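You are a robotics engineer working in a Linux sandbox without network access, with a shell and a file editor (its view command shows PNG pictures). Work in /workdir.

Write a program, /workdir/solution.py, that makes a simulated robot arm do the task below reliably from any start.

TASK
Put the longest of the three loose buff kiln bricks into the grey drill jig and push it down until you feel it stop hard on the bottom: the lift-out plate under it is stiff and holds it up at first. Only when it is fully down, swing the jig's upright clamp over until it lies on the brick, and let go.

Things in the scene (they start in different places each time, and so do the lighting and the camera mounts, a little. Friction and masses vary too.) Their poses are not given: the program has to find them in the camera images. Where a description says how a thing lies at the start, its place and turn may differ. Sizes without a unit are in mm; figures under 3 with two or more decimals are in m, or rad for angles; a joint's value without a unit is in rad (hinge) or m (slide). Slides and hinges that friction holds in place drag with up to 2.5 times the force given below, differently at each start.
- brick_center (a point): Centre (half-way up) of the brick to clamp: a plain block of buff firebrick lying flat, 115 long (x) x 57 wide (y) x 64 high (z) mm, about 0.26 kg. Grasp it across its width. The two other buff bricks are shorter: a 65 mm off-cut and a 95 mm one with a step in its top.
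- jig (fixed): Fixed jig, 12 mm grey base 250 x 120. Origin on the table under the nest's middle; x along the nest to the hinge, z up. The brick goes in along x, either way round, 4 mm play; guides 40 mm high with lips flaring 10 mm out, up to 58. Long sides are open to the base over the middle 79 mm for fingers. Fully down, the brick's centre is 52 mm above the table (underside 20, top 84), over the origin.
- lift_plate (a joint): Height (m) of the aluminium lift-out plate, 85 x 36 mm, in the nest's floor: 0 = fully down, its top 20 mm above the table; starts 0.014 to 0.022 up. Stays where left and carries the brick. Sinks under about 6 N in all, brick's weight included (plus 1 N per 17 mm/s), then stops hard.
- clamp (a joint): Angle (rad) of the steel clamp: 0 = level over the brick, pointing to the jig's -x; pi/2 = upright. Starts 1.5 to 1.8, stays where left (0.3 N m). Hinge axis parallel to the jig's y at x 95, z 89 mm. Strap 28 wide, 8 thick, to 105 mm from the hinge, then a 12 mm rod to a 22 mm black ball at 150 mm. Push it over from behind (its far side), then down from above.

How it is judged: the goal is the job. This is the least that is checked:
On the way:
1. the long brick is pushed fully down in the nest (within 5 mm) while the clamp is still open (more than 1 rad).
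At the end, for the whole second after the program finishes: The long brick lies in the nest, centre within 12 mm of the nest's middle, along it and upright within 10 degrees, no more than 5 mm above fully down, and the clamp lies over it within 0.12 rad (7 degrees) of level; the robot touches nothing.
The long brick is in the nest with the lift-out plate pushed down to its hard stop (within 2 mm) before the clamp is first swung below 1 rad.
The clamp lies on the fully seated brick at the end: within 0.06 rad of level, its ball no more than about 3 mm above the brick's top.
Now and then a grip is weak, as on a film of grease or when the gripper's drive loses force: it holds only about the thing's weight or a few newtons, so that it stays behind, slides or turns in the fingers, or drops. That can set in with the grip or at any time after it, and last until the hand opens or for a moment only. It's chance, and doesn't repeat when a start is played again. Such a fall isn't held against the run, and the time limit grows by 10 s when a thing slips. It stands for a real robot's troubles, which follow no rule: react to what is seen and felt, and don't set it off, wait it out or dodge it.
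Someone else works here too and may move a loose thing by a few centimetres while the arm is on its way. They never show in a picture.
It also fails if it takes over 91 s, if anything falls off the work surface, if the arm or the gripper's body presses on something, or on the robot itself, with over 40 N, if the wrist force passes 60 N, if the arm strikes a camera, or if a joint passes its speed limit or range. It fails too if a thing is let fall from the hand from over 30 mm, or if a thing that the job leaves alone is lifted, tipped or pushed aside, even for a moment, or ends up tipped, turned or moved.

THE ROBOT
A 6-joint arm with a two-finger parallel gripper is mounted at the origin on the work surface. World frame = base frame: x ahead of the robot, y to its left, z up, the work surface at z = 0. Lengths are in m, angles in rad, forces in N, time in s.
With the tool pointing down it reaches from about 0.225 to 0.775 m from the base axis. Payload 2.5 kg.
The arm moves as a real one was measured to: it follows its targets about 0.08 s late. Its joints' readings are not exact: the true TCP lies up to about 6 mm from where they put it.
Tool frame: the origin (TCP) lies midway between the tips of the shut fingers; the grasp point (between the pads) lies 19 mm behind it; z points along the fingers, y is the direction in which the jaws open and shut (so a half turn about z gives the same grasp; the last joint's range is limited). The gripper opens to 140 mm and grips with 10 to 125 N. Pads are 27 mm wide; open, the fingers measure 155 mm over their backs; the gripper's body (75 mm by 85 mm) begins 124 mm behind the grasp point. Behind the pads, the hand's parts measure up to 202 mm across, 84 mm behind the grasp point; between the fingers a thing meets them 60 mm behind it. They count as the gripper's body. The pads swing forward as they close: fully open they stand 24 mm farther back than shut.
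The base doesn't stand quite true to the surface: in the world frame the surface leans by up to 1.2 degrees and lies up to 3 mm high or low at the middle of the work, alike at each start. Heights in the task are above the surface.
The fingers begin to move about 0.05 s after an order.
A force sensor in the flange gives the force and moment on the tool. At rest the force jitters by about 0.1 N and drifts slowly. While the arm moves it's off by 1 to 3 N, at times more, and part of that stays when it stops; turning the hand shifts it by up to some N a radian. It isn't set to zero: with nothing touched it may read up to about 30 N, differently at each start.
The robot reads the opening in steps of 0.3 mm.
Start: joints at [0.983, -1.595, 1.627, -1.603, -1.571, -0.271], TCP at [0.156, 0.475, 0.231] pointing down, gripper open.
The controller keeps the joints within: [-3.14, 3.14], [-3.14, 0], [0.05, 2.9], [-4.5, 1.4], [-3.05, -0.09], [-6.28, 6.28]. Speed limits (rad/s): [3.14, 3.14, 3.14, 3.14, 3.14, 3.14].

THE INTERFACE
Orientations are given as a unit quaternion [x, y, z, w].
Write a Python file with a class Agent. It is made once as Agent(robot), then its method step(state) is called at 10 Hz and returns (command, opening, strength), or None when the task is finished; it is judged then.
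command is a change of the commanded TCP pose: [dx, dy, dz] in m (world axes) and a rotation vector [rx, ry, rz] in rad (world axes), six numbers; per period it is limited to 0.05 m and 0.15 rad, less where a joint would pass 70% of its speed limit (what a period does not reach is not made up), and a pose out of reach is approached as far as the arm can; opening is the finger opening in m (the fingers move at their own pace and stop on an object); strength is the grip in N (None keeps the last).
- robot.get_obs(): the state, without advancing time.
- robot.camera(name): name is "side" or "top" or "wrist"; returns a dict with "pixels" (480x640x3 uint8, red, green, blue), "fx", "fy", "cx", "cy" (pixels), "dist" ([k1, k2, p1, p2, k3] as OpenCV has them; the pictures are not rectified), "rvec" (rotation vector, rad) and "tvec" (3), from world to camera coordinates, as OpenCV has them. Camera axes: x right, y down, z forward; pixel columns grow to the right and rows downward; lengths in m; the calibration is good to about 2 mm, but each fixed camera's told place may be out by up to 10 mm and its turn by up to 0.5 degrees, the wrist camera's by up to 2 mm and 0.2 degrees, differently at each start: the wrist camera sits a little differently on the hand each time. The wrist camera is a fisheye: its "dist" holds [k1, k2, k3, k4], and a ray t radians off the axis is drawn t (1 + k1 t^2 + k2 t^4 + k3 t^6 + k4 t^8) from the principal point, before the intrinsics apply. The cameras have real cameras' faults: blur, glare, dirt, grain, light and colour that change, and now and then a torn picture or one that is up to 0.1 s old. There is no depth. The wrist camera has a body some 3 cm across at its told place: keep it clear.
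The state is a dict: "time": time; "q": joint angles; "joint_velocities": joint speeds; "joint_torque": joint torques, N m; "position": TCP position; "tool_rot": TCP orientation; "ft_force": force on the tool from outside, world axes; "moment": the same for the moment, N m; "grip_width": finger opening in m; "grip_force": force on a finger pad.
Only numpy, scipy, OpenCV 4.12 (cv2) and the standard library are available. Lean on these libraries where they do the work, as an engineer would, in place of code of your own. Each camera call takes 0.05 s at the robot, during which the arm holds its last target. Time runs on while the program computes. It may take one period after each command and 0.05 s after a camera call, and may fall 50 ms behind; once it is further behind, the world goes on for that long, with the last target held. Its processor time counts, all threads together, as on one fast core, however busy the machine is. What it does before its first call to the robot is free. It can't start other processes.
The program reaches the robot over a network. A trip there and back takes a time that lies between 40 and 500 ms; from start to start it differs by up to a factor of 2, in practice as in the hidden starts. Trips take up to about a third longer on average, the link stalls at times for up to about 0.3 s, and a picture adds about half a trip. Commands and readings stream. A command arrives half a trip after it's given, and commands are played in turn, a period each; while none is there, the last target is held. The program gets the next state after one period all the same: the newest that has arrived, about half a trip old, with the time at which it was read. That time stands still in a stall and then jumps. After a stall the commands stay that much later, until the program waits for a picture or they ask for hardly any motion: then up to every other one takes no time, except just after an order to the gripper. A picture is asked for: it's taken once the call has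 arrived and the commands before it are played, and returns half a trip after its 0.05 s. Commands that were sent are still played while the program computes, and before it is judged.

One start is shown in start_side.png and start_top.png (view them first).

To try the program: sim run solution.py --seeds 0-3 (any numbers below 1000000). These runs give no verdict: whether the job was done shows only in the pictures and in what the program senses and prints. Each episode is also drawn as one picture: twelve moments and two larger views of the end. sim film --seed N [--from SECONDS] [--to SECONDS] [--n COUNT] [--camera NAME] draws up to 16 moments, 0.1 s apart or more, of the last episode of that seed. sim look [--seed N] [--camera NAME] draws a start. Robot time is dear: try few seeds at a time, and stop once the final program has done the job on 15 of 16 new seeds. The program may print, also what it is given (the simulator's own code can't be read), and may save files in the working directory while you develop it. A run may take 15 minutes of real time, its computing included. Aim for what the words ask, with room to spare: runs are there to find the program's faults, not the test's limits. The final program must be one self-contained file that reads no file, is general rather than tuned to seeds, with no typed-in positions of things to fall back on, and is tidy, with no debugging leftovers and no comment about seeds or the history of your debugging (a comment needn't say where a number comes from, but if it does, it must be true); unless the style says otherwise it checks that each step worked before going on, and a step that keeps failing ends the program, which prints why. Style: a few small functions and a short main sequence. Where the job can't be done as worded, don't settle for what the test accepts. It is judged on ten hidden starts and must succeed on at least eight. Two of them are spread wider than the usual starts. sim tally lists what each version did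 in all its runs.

View /workdir/start_side.png

View /workdir/start_top.png

```bash
cd /workdir; ls -la; sim --help; sim run --help; sim look --help; sim film --help; nproc; python3 -c "import cv2,scipy,numpy;print(cv2.__version__,scipy.__version__,numpy.__version__)"
```

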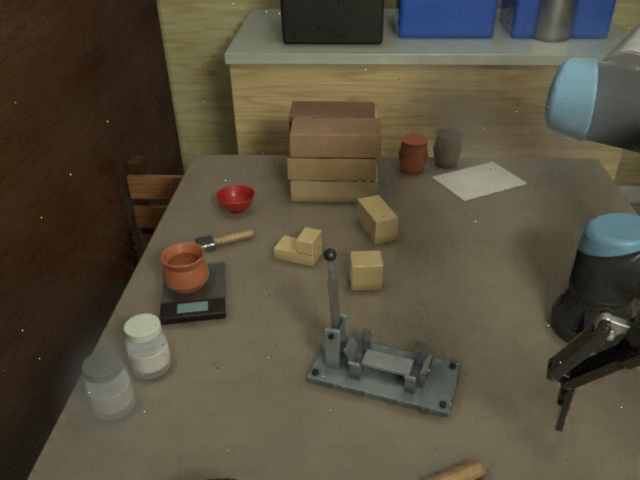

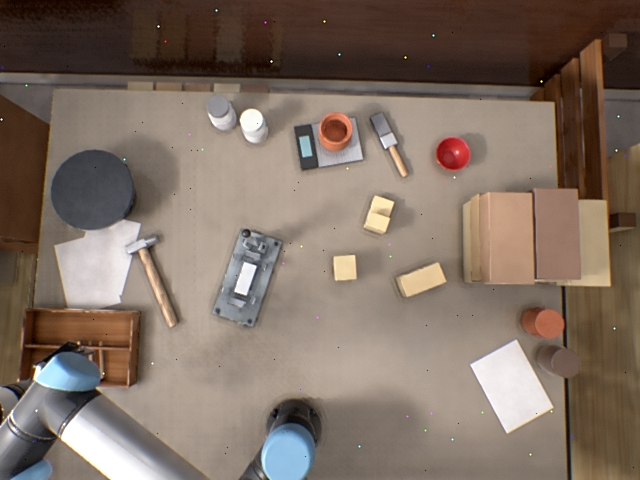

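```text
total 788
drwxr-xr-x  3 agent agent   4096 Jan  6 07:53 .
drwxr-xr-x 23 root  root    4096 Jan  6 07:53 ..
drwxr-xr-x  2 agent agent   4096 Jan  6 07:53 pics
-rw-r--r--  1 agent agent 382739 Jan  1  1970 start_side.png
-rw-r--r--  1 agent agent 406092 Jan  1  1970 start_top.png
usage: sim [-h] {run,look,film,tally} ...

positional arguments:
  {run,look,film,tally}

options:
  -h, --help            show this help message and exit
usage: sim run [-h] [--seeds SEEDS] [--film] program

positional arguments:
  program

options:
  -h, --help     show this help message and exit
  --seeds SEEDS
  --film
usage: sim look [-h] [--seed SEED] [--camera CAMERA]

options:
  -h, --help       show this help message and exit
  --seed SEED
  --camera CAMERA
usage: sim film [-h] [--seed SEED] [--from START] [--to STOP] [--n N]
                [--camera CAMERA]

options:
  -h, --help       show this help message and exit
  --seed SEED
  --from START
  --to STOP
  --n N
  --camera CAMERA
4
4.12.0 1.16.1 2.3.5
```

```bash
cd /workdir; for s in 1 2 3 4 5 6; do sim look --seed $s --camera top; done; sim look --seed 1 --camera wrist; sim look --seed 1; ls pics; sim tally
```

```text
picture: /workdir/pics/look_1.png
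picture: /workdir/pics/look_2.png
picture: /workdir/pics/look_3.png
picture: /workdir/pics/look_4.png
picture: /workdir/pics/look_5.png
picture: /workdir/pics/look_6.png
picture: /workdir/pics/look_7.png
picture: /workdir/pics/look_8.png
look_1.png
look_2.png
look_3.png
look_4.png
look_5.png
look_6.png
look_7.png
look_8.png
no runs yet
```

```bash
cd /workdir; python3 -c "
import cv2,numpy as np
I=[cv2.imread(f'pics/look_{i}.png') for i in range(1,9)]
print([i.shape for i in I])
cv2.imwrite('m.png',np.vstack([np.hstack(I[0:3]),np.hstack(I[3:6])]))
"
```

View /workdir/m.png

View /workdir/pics/look_7.png

```text
[(480, 640, 3), (480, 640, 3), (480, 640, 3), (480, 640, 3), (480, 640, 3), (480, 640, 3), (480, 640, 3), (480, 640, 3)]
```

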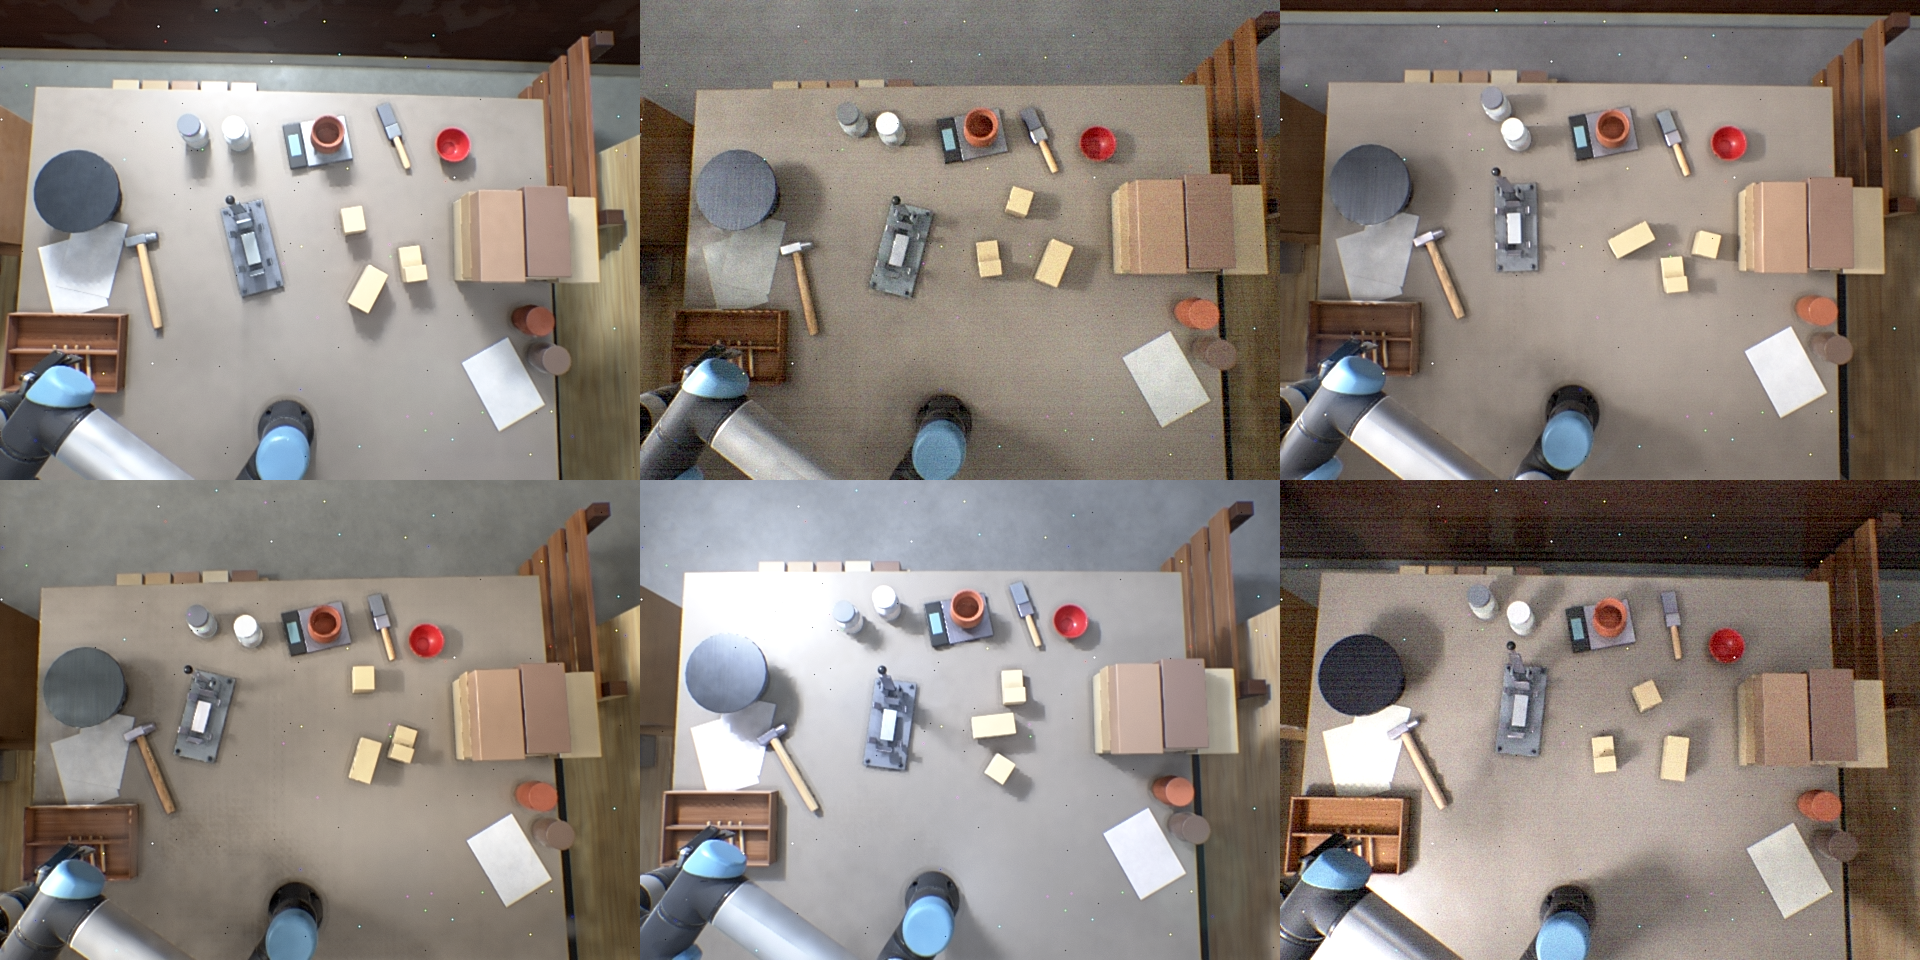

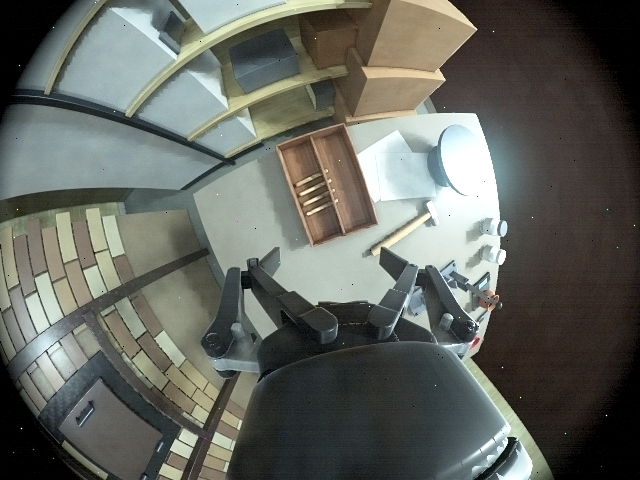

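```bash
cd /workdir; mkdir -p data; cat > probe.py <<'E'
import numpy as np, pickle, time
from scipy.spatial.transform import Rotation as R
class Agent:
    def __init__(s, robot):
        s.r=robot; s.g=s.main(); s.log=[]; s.pics=[]
    def step(s, st):
        s.st=st; s.log.append(st)
        return next(s.g,None)
    def snap(s,n):
        t0=s.r.get_obs()['time']; c=s.r.camera(n); st=s.r.get_obs(); print(n,t0,st['time']); s.pics.append((n,c,st))
    def main(s):
        print(s.st)
        for n in ('top','side','wrist'):
            s.snap(n); print({k:v for k,v in s.pics[-1][1].items() if k!='pixels'})
        yield np.zeros(6),.14,None
        pickle.dump((s.pics,s.log),open('data/p0.pkl','wb'))
E
sim run probe.py --seeds 1; ls data
```

```text
seed 1: ran (2.89 s)
  peaks (forces smoothed over 0.04 s; joint_speed as a share of its limit): {'wrist_N': 0.02, 'joint_speed': 0.0}
  printed:
    {'time': 0.0, 'q': array([ 0.982704, -1.594488,  1.6272  , -1.603512, -1.5708  , -0.271284]), 'joint_velocities': array([-4.45446511e-04,  2.03353961e-04, -1.44661263e-03,  7.17464248e-04,
           -3.54687954e-05,  6.07941988e-04]), 'joint_torque': array([ -0.0531285 , -22.02673194, -23.68314327,  -2.68169047,
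             0.04413444,   0.0431118 ]), 'position': array([0.15576108, 0.47513336, 0.23119428]), 'tool_rot': array([8.09794824e-01, 5.86713169e-01, 2.36123812e-06, 1.08202238e-06]), 'ft_force': array([  2.4163579 , -16.35103752,  -7.2942777 ]), 'moment': array([-0.18015035,  0.06141689, -0.1898208 ]), 'grip_force': 0.0, 'grip_width': 0.140112}
    top 0.0 0.3083
    {'fx': 435.06, 'fy': 434.46, 'cx': 317.55, 'cy': 239.66, 'dist': array([-0.05533,  0.06123, -0.00026,  0.00124, -0.02078]), 'rvec': array([ 2.20438477, -2.16883495,  0.14533759]), 'tvec': array([-0.07569499,  0.50350241,  1.16373448])}
    side 0.3083 0.75
    {'fx': 608.4, 'fy': 608.4, 'cx': 325.6333333333334, 'cy': 259.5, 'dist': array([-0.0055,  0.    ,  0.    ,  0.    ,  0.    ]), 'rvec': array([ 0.03157991, -2.78716301,  1.43380745]), 'tvec': array([0.48359052, 0.1157179 , 1.20429201])}
    wrist 0.75 1.1833
    {'fx': 152.5, 'fy': 152.2, 'cx': 320.5, 'cy': 237.15, 'dist': array([ 0.1013, -0.0175,  0.    ,  0.    ]), 'rvec': array([-2.90839462,  0.46439493,  0.04727458]), 'tvec': array([0.01486393, 0.46595919, 0.55735461])}
seed 1 drawn, picture: /workdir/pics/film_1_1.png
1 run
p0.pkl
```

```bash
cd /workdir; python3 -c "
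import pickle,numpy as np
from scipy.spatial.transform import Rotation as R
np.set_printoptions(precision=4,suppress=True)
p,l=pickle.load(open('data/p0.pkl','rb'))
for n,c,st in p:
    Rc=R.from_rotvec(c['rvec']).as_matrix(); C=-Rc.T@c['tvec']; print(n,C,Rc)
Rt=R.from_quat(st['tool_rot']).as_matrix(); print(Rt); print(Rt.T@(C-st['position'])); print(Rt.T@Rc.T)
def ray(c,u,v,z):
    Rc=R.from_rotvec(c['rvec']).as_matrix(); C=-Rc.T@c['tvec']; d=Rc.T@np.array([(u-c['cx'])/c['fx'],(v-c['cy'])/c['fy'],1]); return C+d*(z-C[2])/d[2]
c=p[0][1]
print(ray(c,252,248,.03),ray(c,368,288,.06),ray(c,412,262,.06),ray(c,353,220,.06),ray(c,455,240,0),ray(c,320,168,0))
"
```

```text
top [ 0.387  -0.028   1.2095] [[ 0.0145 -0.9993  0.0348]
 [-0.995  -0.0179 -0.0983]
 [ 0.0989 -0.0332 -0.9945]]
side [0.4665 0.9225 0.793 ] [[-0.9998 -0.0212  0.0029]
 [-0.0147  0.5813 -0.8135]
 [ 0.0155 -0.8134 -0.5815]]
wrist [0.1627 0.5431 0.4545] [[ 0.9503 -0.3115 -0.0007]
 [-0.3052 -0.9316  0.1973]
 [-0.0621 -0.1873 -0.9803]]
[[ 0.3115  0.9502  0.    ]
 [ 0.9502 -0.3115 -0.    ]
 [-0.      0.     -1.    ]]
[ 0.0668 -0.0146 -0.2233]
[[ 0.     -0.9803 -0.1973]
 [ 1.      0.0002 -0.0007]
 [ 0.0007 -0.1973  0.9803]]
[0.4784 0.1098 0.03  ] [ 0.3754 -0.2014  0.06  ] [ 0.446  -0.3189  0.06  ] [ 0.5559 -0.1605  0.06  ] [ 0.5133 -0.457   0.    ] [ 0.7123 -0.0724  0.    ]
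```

```bash
cd /workdir; cat > probe.py <<'E'
import numpy as np, pickle, time
from scipy.spatial.transform import Rotation as R
def tool(a): return R.from_euler('z',a)*R.from_euler('x',np.pi)
class Agent:
    def __init__(s, robot):
        s.r=robot; s.g=s.main(); s.log=[]; s.pics=[]; s.op=.14; s.f=40
    def step(s, st):
        s.st=st
        c=next(s.g,None); s.log.append((st,c)); return c
    def snap(s,n):
        c=s.r.camera(n); st=s.r.get_obs(); s.pics.append((n,c,st))
    def wait(s,n):
        for i in range(n): yield np.zeros(6),s.op,s.f
    def go(s,p,a,v=.25):
        p=np.array(p,float); d=p-s.p; da=a-s.a
        n=int(max(np.linalg.norm(d)/v*15,abs(da)/1.3*15,3))+1
        u=np.linspace(0,1,n+1); u=np.diff(u*u*(3-2*u))
        for k in u: yield np.r_[d*k,0,0,da*k],s.op,s.f
        s.p=p; s.a=a
    def view(s,p,a):
        yield from s.go(p,a); yield from s.wait(4); s.snap('wrist'); print(s.st['time'],s.r.get_obs()['position']-s.p)
    def main(s):
        s.p=s.st['position'].copy(); M=R.from_quat(s.st['tool_rot']).as_matrix(); s.a=np.arctan2(M[1,0],M[0,0])
        s.snap('top'); s.snap('side')
        J=np.array([.478,.11,0]); y=.19; RJ=R.from_euler('z',y)
        j=lambda *p:J+RJ.apply(p)
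        yield from s.go(j(-.13,0,.23),y)
        yield from s.view(j(-.13,0,.12),y)
        yield from s.view(j(-.10,0,.08),y)
        yield from s.view(j(-.03,-.1,.08),y+np.pi/2)
        yield from s.view(j(-.03,-.13,.04),y+np.pi/2)
        yield from s.go(j(-.03,-.1,.1),y+np.pi/2)
        yield from s.view(j(-.03,0,.10),y+np.pi)
        yield from s.view(j(0,0,.10),y+np.pi)
        B=np.array([.375,-.2,0]); b=-.49+np.pi; RB=R.from_euler('z',b)
        yield from s.view(B+[0,0,.13],b)
        yield from s.view(B+RB.apply([-.05,0,.1]),b)
        s.op=.09
        yield from s.view(B+[0,0,.09],b)
        s.op=0
        yield from s.wait(15)
        yield from s.view(B+[0,0,.09],b)
        s.snap('side')
        # stiffness on the brick's top
        yield from s.go(B+[0,0,.074],b); yield from s.wait(8)
        f0=s.st['ft_force'].copy()
        for i in range(40):
            yield np.r_[0,0,-.0005,0,0,0],s.op,s.f
            s.p[2]-=.0005
            yield from s.wait(4)
            f=s.st['ft_force']-f0
            print(round(s.p[2],4),s.st['position'].round(4),f.round(1))
            if f[2]>25: break
        yield from s.go(B+[0,0,.1],b)
        pickle.dump((s.pics,s.log),open('data/p1.pkl','wb'))
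E
sim run probe.py --seeds 1; python3 -c "
import pickle,cv2,numpy as np
p,l=pickle.load(open('data/p1.pkl','rb'))
W=[c['pixels'][...,::-1] for n,c,s in p if n=='wrist']
print(len(W))
W=[cv2.resize(w[90:330,190:450],None,fx=2,fy=2,interpolation=cv2.INTER_CUBIC) for w in W]
W+=[W[0]*0]*2
cv2.imwrite('m.png',np.vstack([np.hstack(W[i:i+4]) for i in (0,4,8)]))
"
```

View /workdir/m.png

```text
seed 1: ran (35.12 s)
  peaks (forces smoothed over 0.04 s; joint_speed as a share of its limit): {'wrist_N': 32.77, 'joint_speed': 0.43}
  printed:
    4.575 [-1.17875908e-05  5.14903638e-06  7.59133972e-06]
    5.8917 [ 4.03630974e-06 -1.33033025e-05  1.28438208e-05]
    8.6333 [ 3.53785567e-07 -3.21517993e-05  1.67430427e-06]
    9.9667 [ 1.19098856e-06  1.18597742e-05 -5.39643084e-06]
    13.2833 [ 7.05787587e-06 -1.76627160e-05  1.00053283e-05]
    14.625 [ 9.33331712e-06 -2.75339027e-06  1.13830392e-05]
    17.5167 [-5.98635493e-06 -1.43329818e-05  9.32643969e-06]
    18.7917 [ 8.24224140e-07 -2.38603031e-05  1.12490518e-05]
    20.1583 [-8.48097616e-06  9.36567772e-06  5.97613969e-06]
    22.9333 [ 1.31016340e-06 -1.00304859e-05  1.82678621e-05]
    0.0735 [ 0.375  -0.2     0.0736] [ 0.3 -0.1 -0.5]
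    0.073 [ 0.375  -0.2     0.0731] [ 0.5 -0.7 -0.3]
    0.0725 [ 0.375  -0.2     0.0726] [ 0.3 -0.6 -0.7]
    0.072 [ 0.375  -0.2     0.0721] [ 0.2 -0.5 -0.1]
    0.0715 [ 0.375  -0.2     0.0715] [ 0.3 -0.8 -0.5]
    0.071 [ 0.375  -0.2     0.0711] [ 0.4 -0.7 -0.1]
    0.0705 [ 0.375  -0.2     0.0705] [ 0.5 -0.7 -0.6]
    0.07 [ 0.375  -0.2     0.0701] [ 0.6 -0.2 -0.2]
    0.0695 [ 0.375  -0.2     0.0696] [ 0.9  0.3 -0.1]
    0.069 [ 0.375  -0.2     0.0691] [ 0.4 -0.3  0.3]
    0.0685 [ 0.375  -0.2     0.0686] [ 0.1 -0.1 -0.2]
    0.068 [ 0.375  -0.2     0.0681] [ 0.1  0.1 -0.4]
    0.0675 [ 0.375  -0.2001  0.0677] [-1.7  1.1  5.4]
    0.067 [ 0.3752 -0.2002  0.0676] [-4.4  3.3 14.2]
    0.0665 [ 0.3754 -0.2004  0.0675] [-6.1  4.8 22.2]
    0.066 [ 0.3756 -0.2006  0.0675] [-8.4  6.1 30.6]
seed 1 drawn, picture: /workdir/pics/film_2_1.png
1 run
10
```

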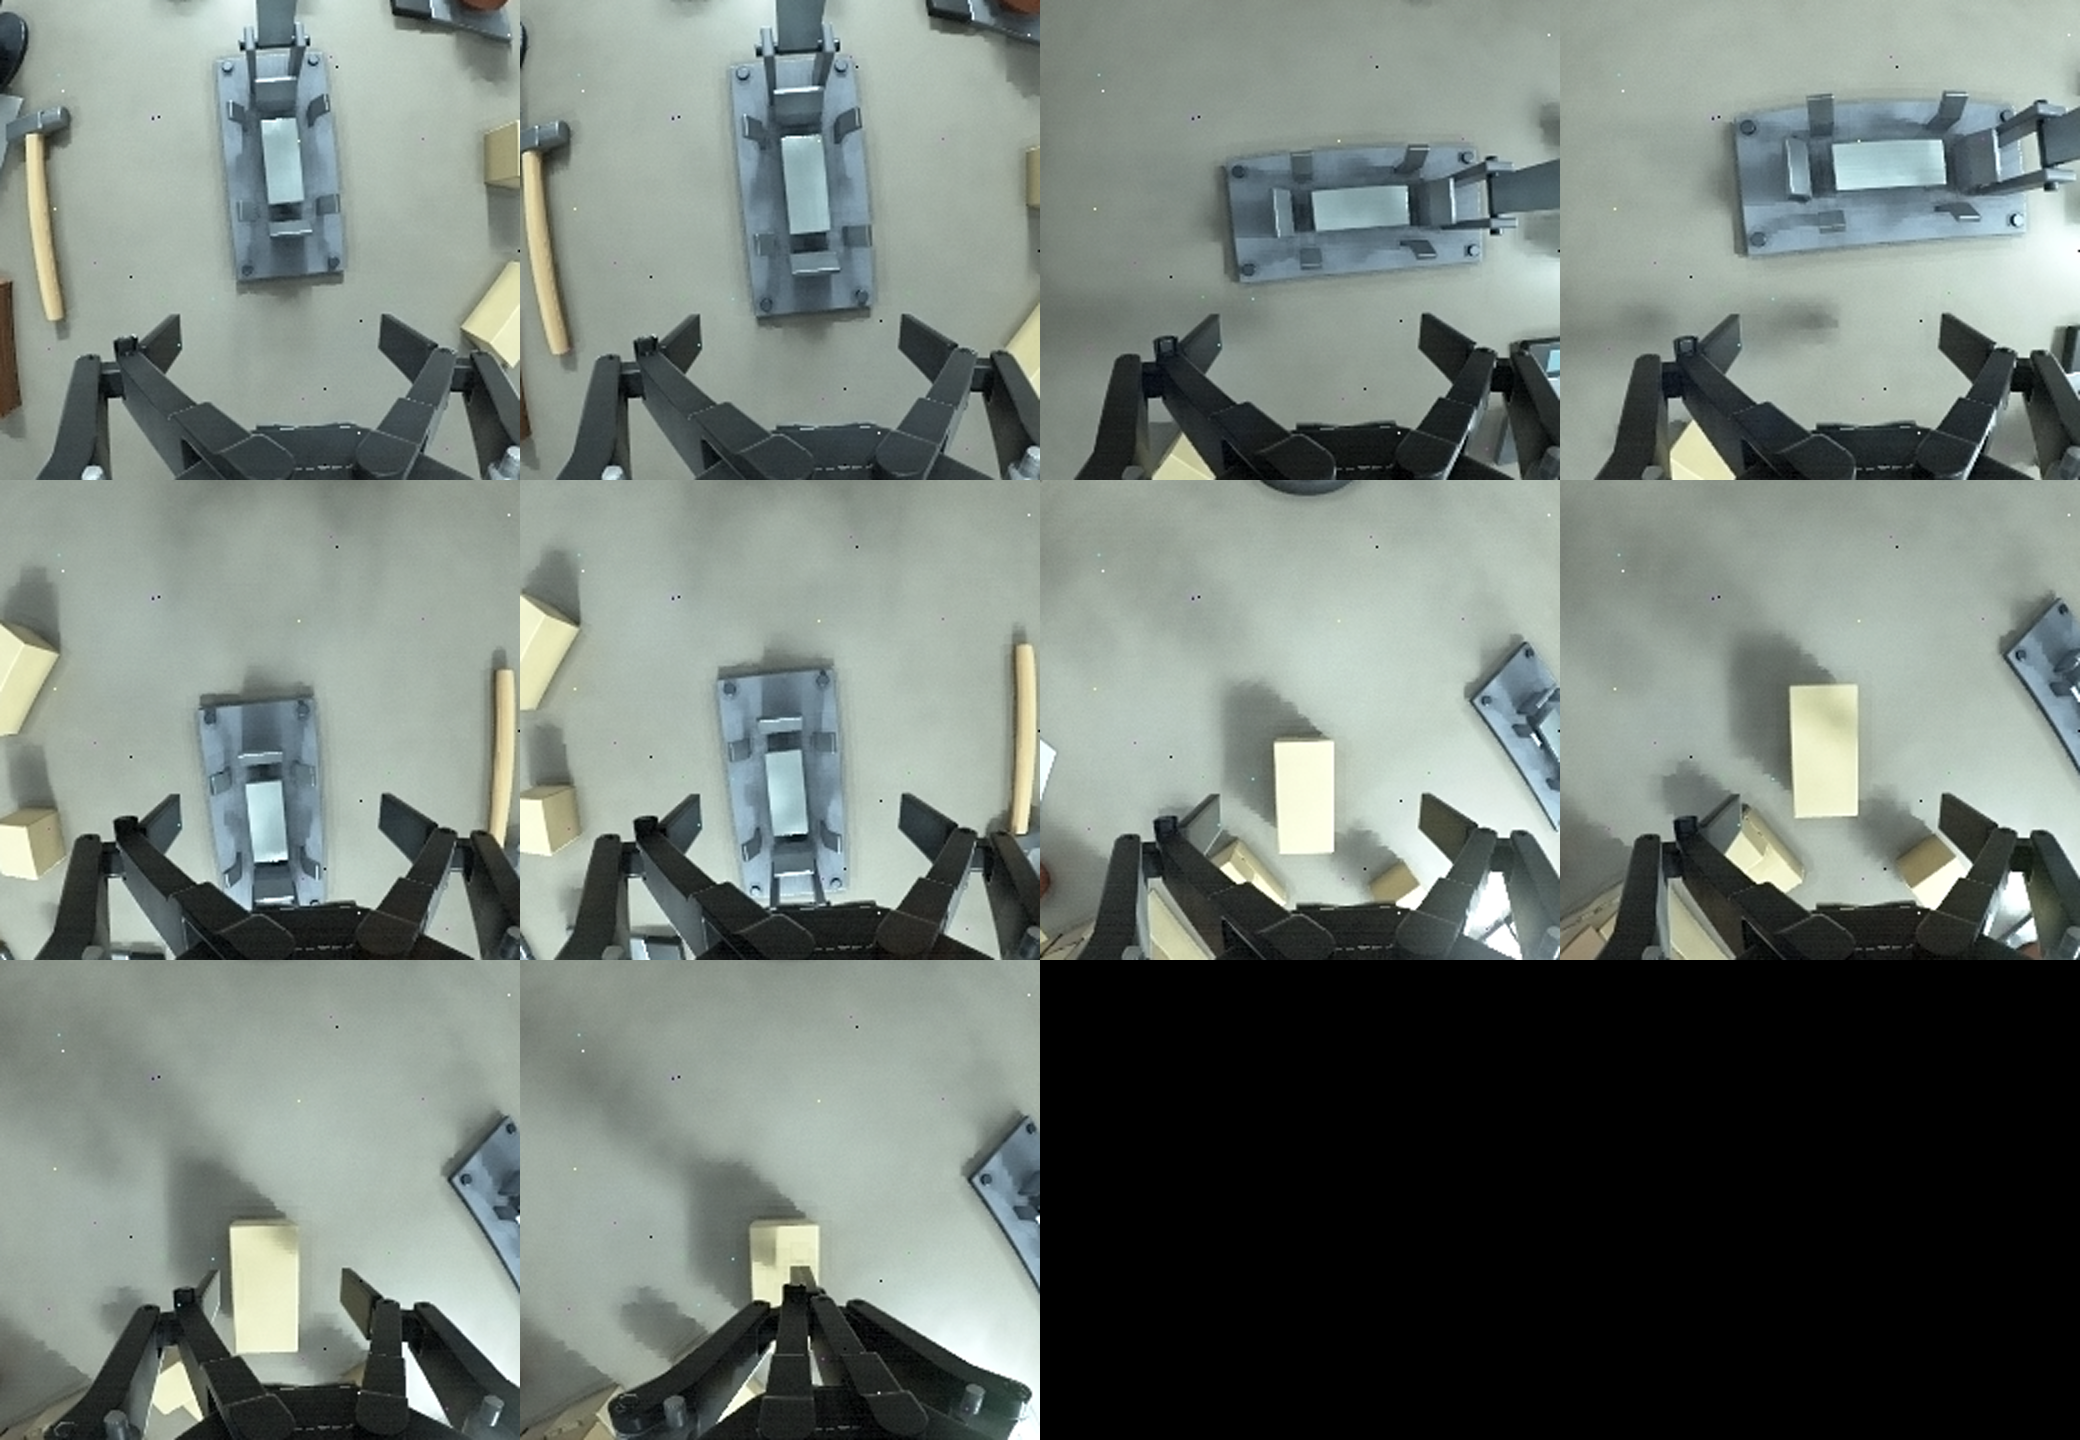

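```bash
cd /workdir; cat > geo.py <<'E'
import pickle,cv2,numpy as np
from scipy.spatial.transform import Rotation as R
def project(c,P):
    Q=P@R.from_rotvec(c['rvec']).as_matrix().T+c['tvec']; d=c['dist']
    x,y,z=Q[...,0],Q[...,1],Q[...,2]
    if len(d)==4:
        r=np.hypot(x,y)+1e-9;t=np.arctan2(r,z);s=t*(1+d[0]*t**2+d[1]*t**4)/r; u,v=x*s,y*s
    else:
        x=x/z;y=y/z;r=x*x+y*y;k=1+r*(d[0]+r*(d[1]+r*d[4]));u=x*k+2*d[2]*x*y+d[3]*(r+2*x*x);v=y*k+d[2]*(r+2*y*y)+2*d[3]*x*y
    return np.stack([u*c['fx']+c['cx'],v*c['fy']+c['cy']],-1)
def ortho(c,J,yaw,z,hx,hy,res):
    X,Y=np.meshgrid(np.arange(-hx,hx,res),np.arange(hy,-hy,-res))
    P=np.stack([X,Y,X*0+z],-1)@R.from_euler('z',yaw).as_matrix().T+J
    return cv2.remap(c['pixels'],project(c,P).astype('f4'),None,cv2.INTER_CUBIC)
if __name__=='__main__':
    p,l=pickle.load(open('data/p1.pkl','rb'))
    O=[ortho(c,np.array([.478,.11,0]),.19,.012,.16,.1,.0005)[...,::-1] for n,c,s in p[:8]]
    O.append(cv2.resize(p[1][1]['pixels'][220:420,220:540,::-1],None,fx=2,fy=2,interpolation=cv2.INTER_CUBIC))
    cv2.imwrite('m.png',np.vstack([np.hstack(O[i:i+3]) for i in (0,3,6)]))
E
python3 geo.py
```

View /workdir/m.png

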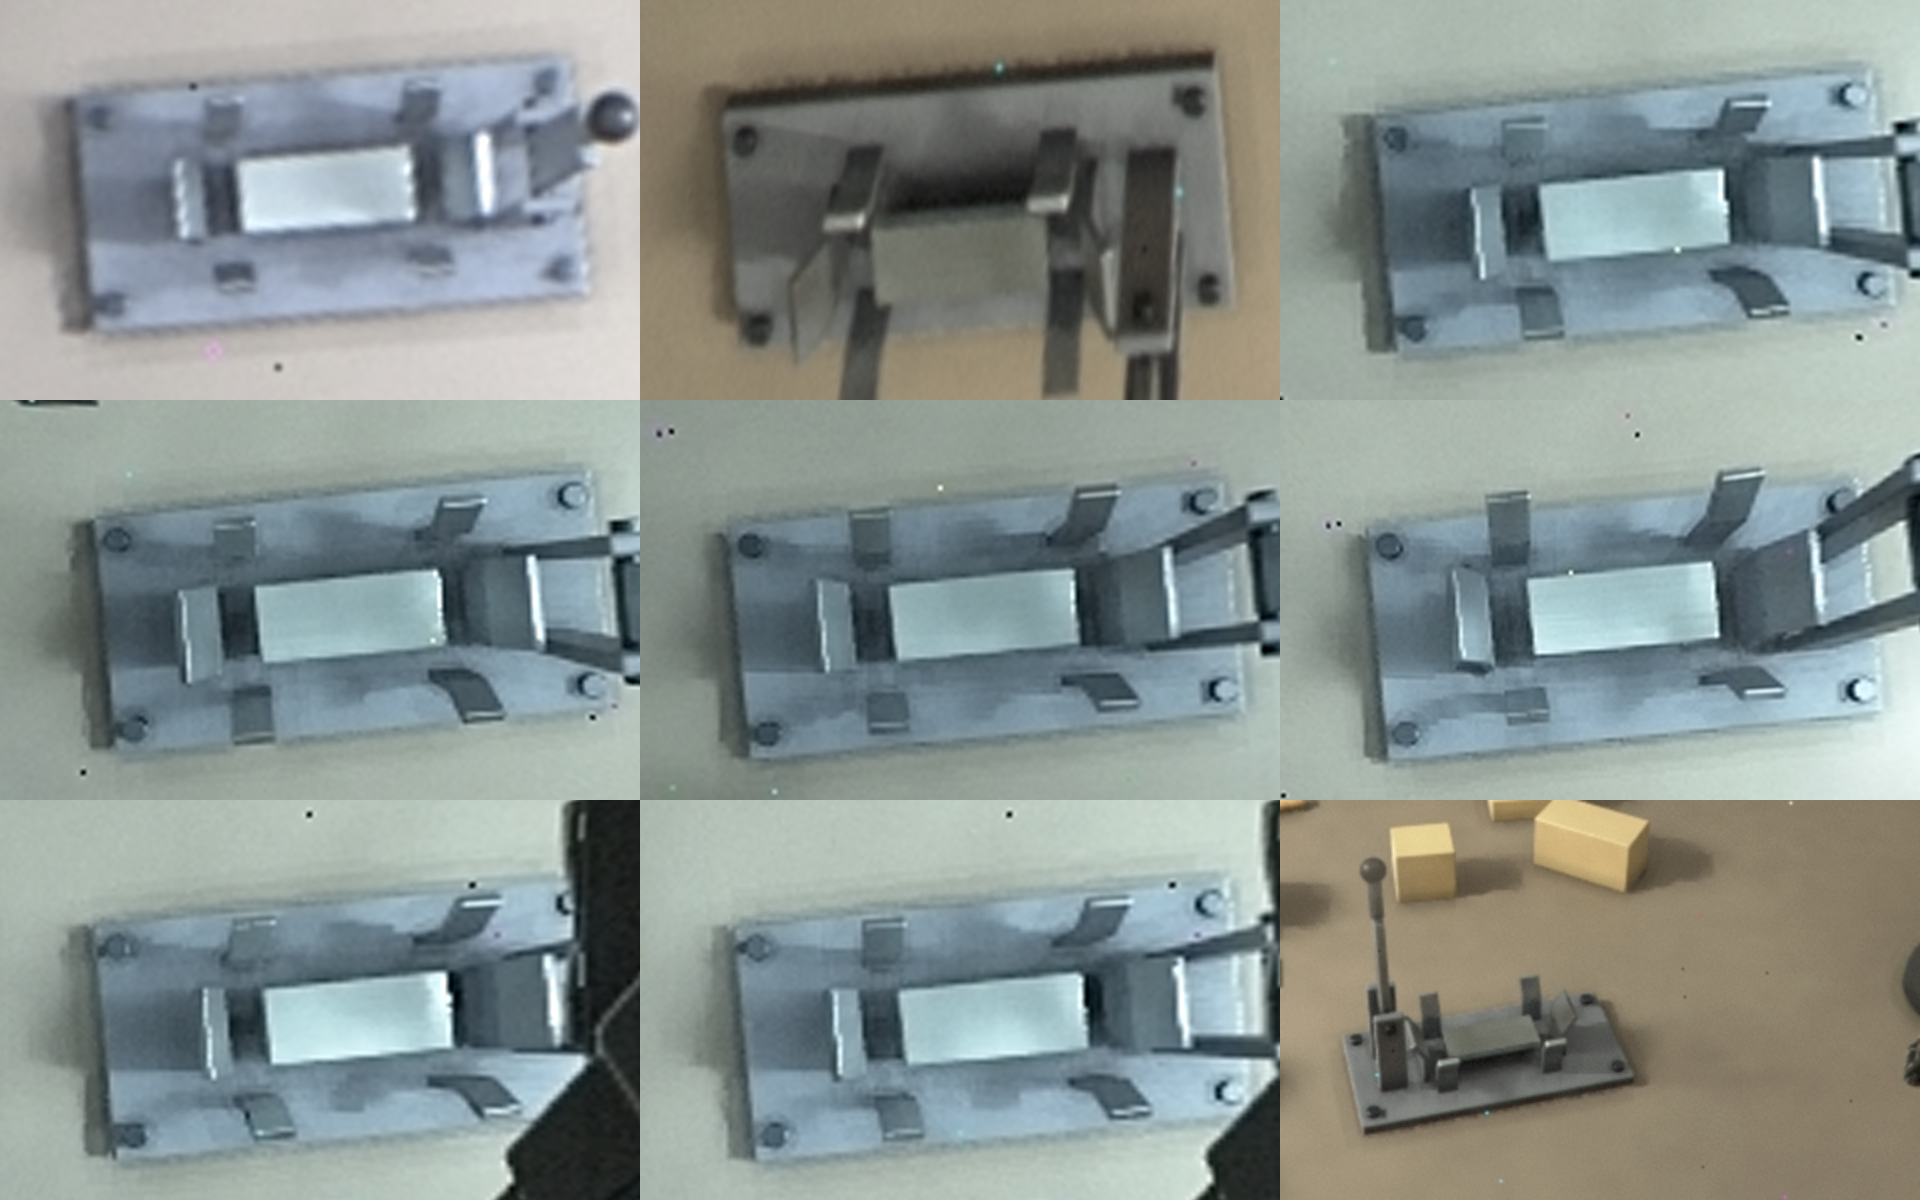

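```bash
cd /workdir; mkdir -p looks; for i in 1 2 3 4 5 6; do cp pics/look_$i.png looks/top_$i.png; done; cp start_top.png looks/top_0.png; for s in $(seq 7 29); do f=$(sim look --seed $s --camera top | awk '{print $2}'); cp $f looks/top_$s.png; done
python3 -c "
import cv2,numpy as np
I=[cv2.imread(f'looks/top_{i}.png')[130:360,130:500] for i in range(30)]
cv2.imwrite('m.png',np.vstack([np.hstack(I[i:i+5]) for i in range(0,30,5)]))
O=[]
for im in I:
    f=np.log(cv2.GaussianBlur(cv2.medianBlur(im,3).astype('f4'),(0,0),.7)+12)
    y=(f[...,2]+f[...,1])/2-f[...,0]; y-=np.median(y)
    O.append(np.clip(y*500+60,0,255).astype('u1'))
cv2.imwrite('m2.png',np.vstack([np.hstack(O[i:i+5]) for i in range(0,30,5)]))
"
```

View /workdir/m.png

View /workdir/m2.png

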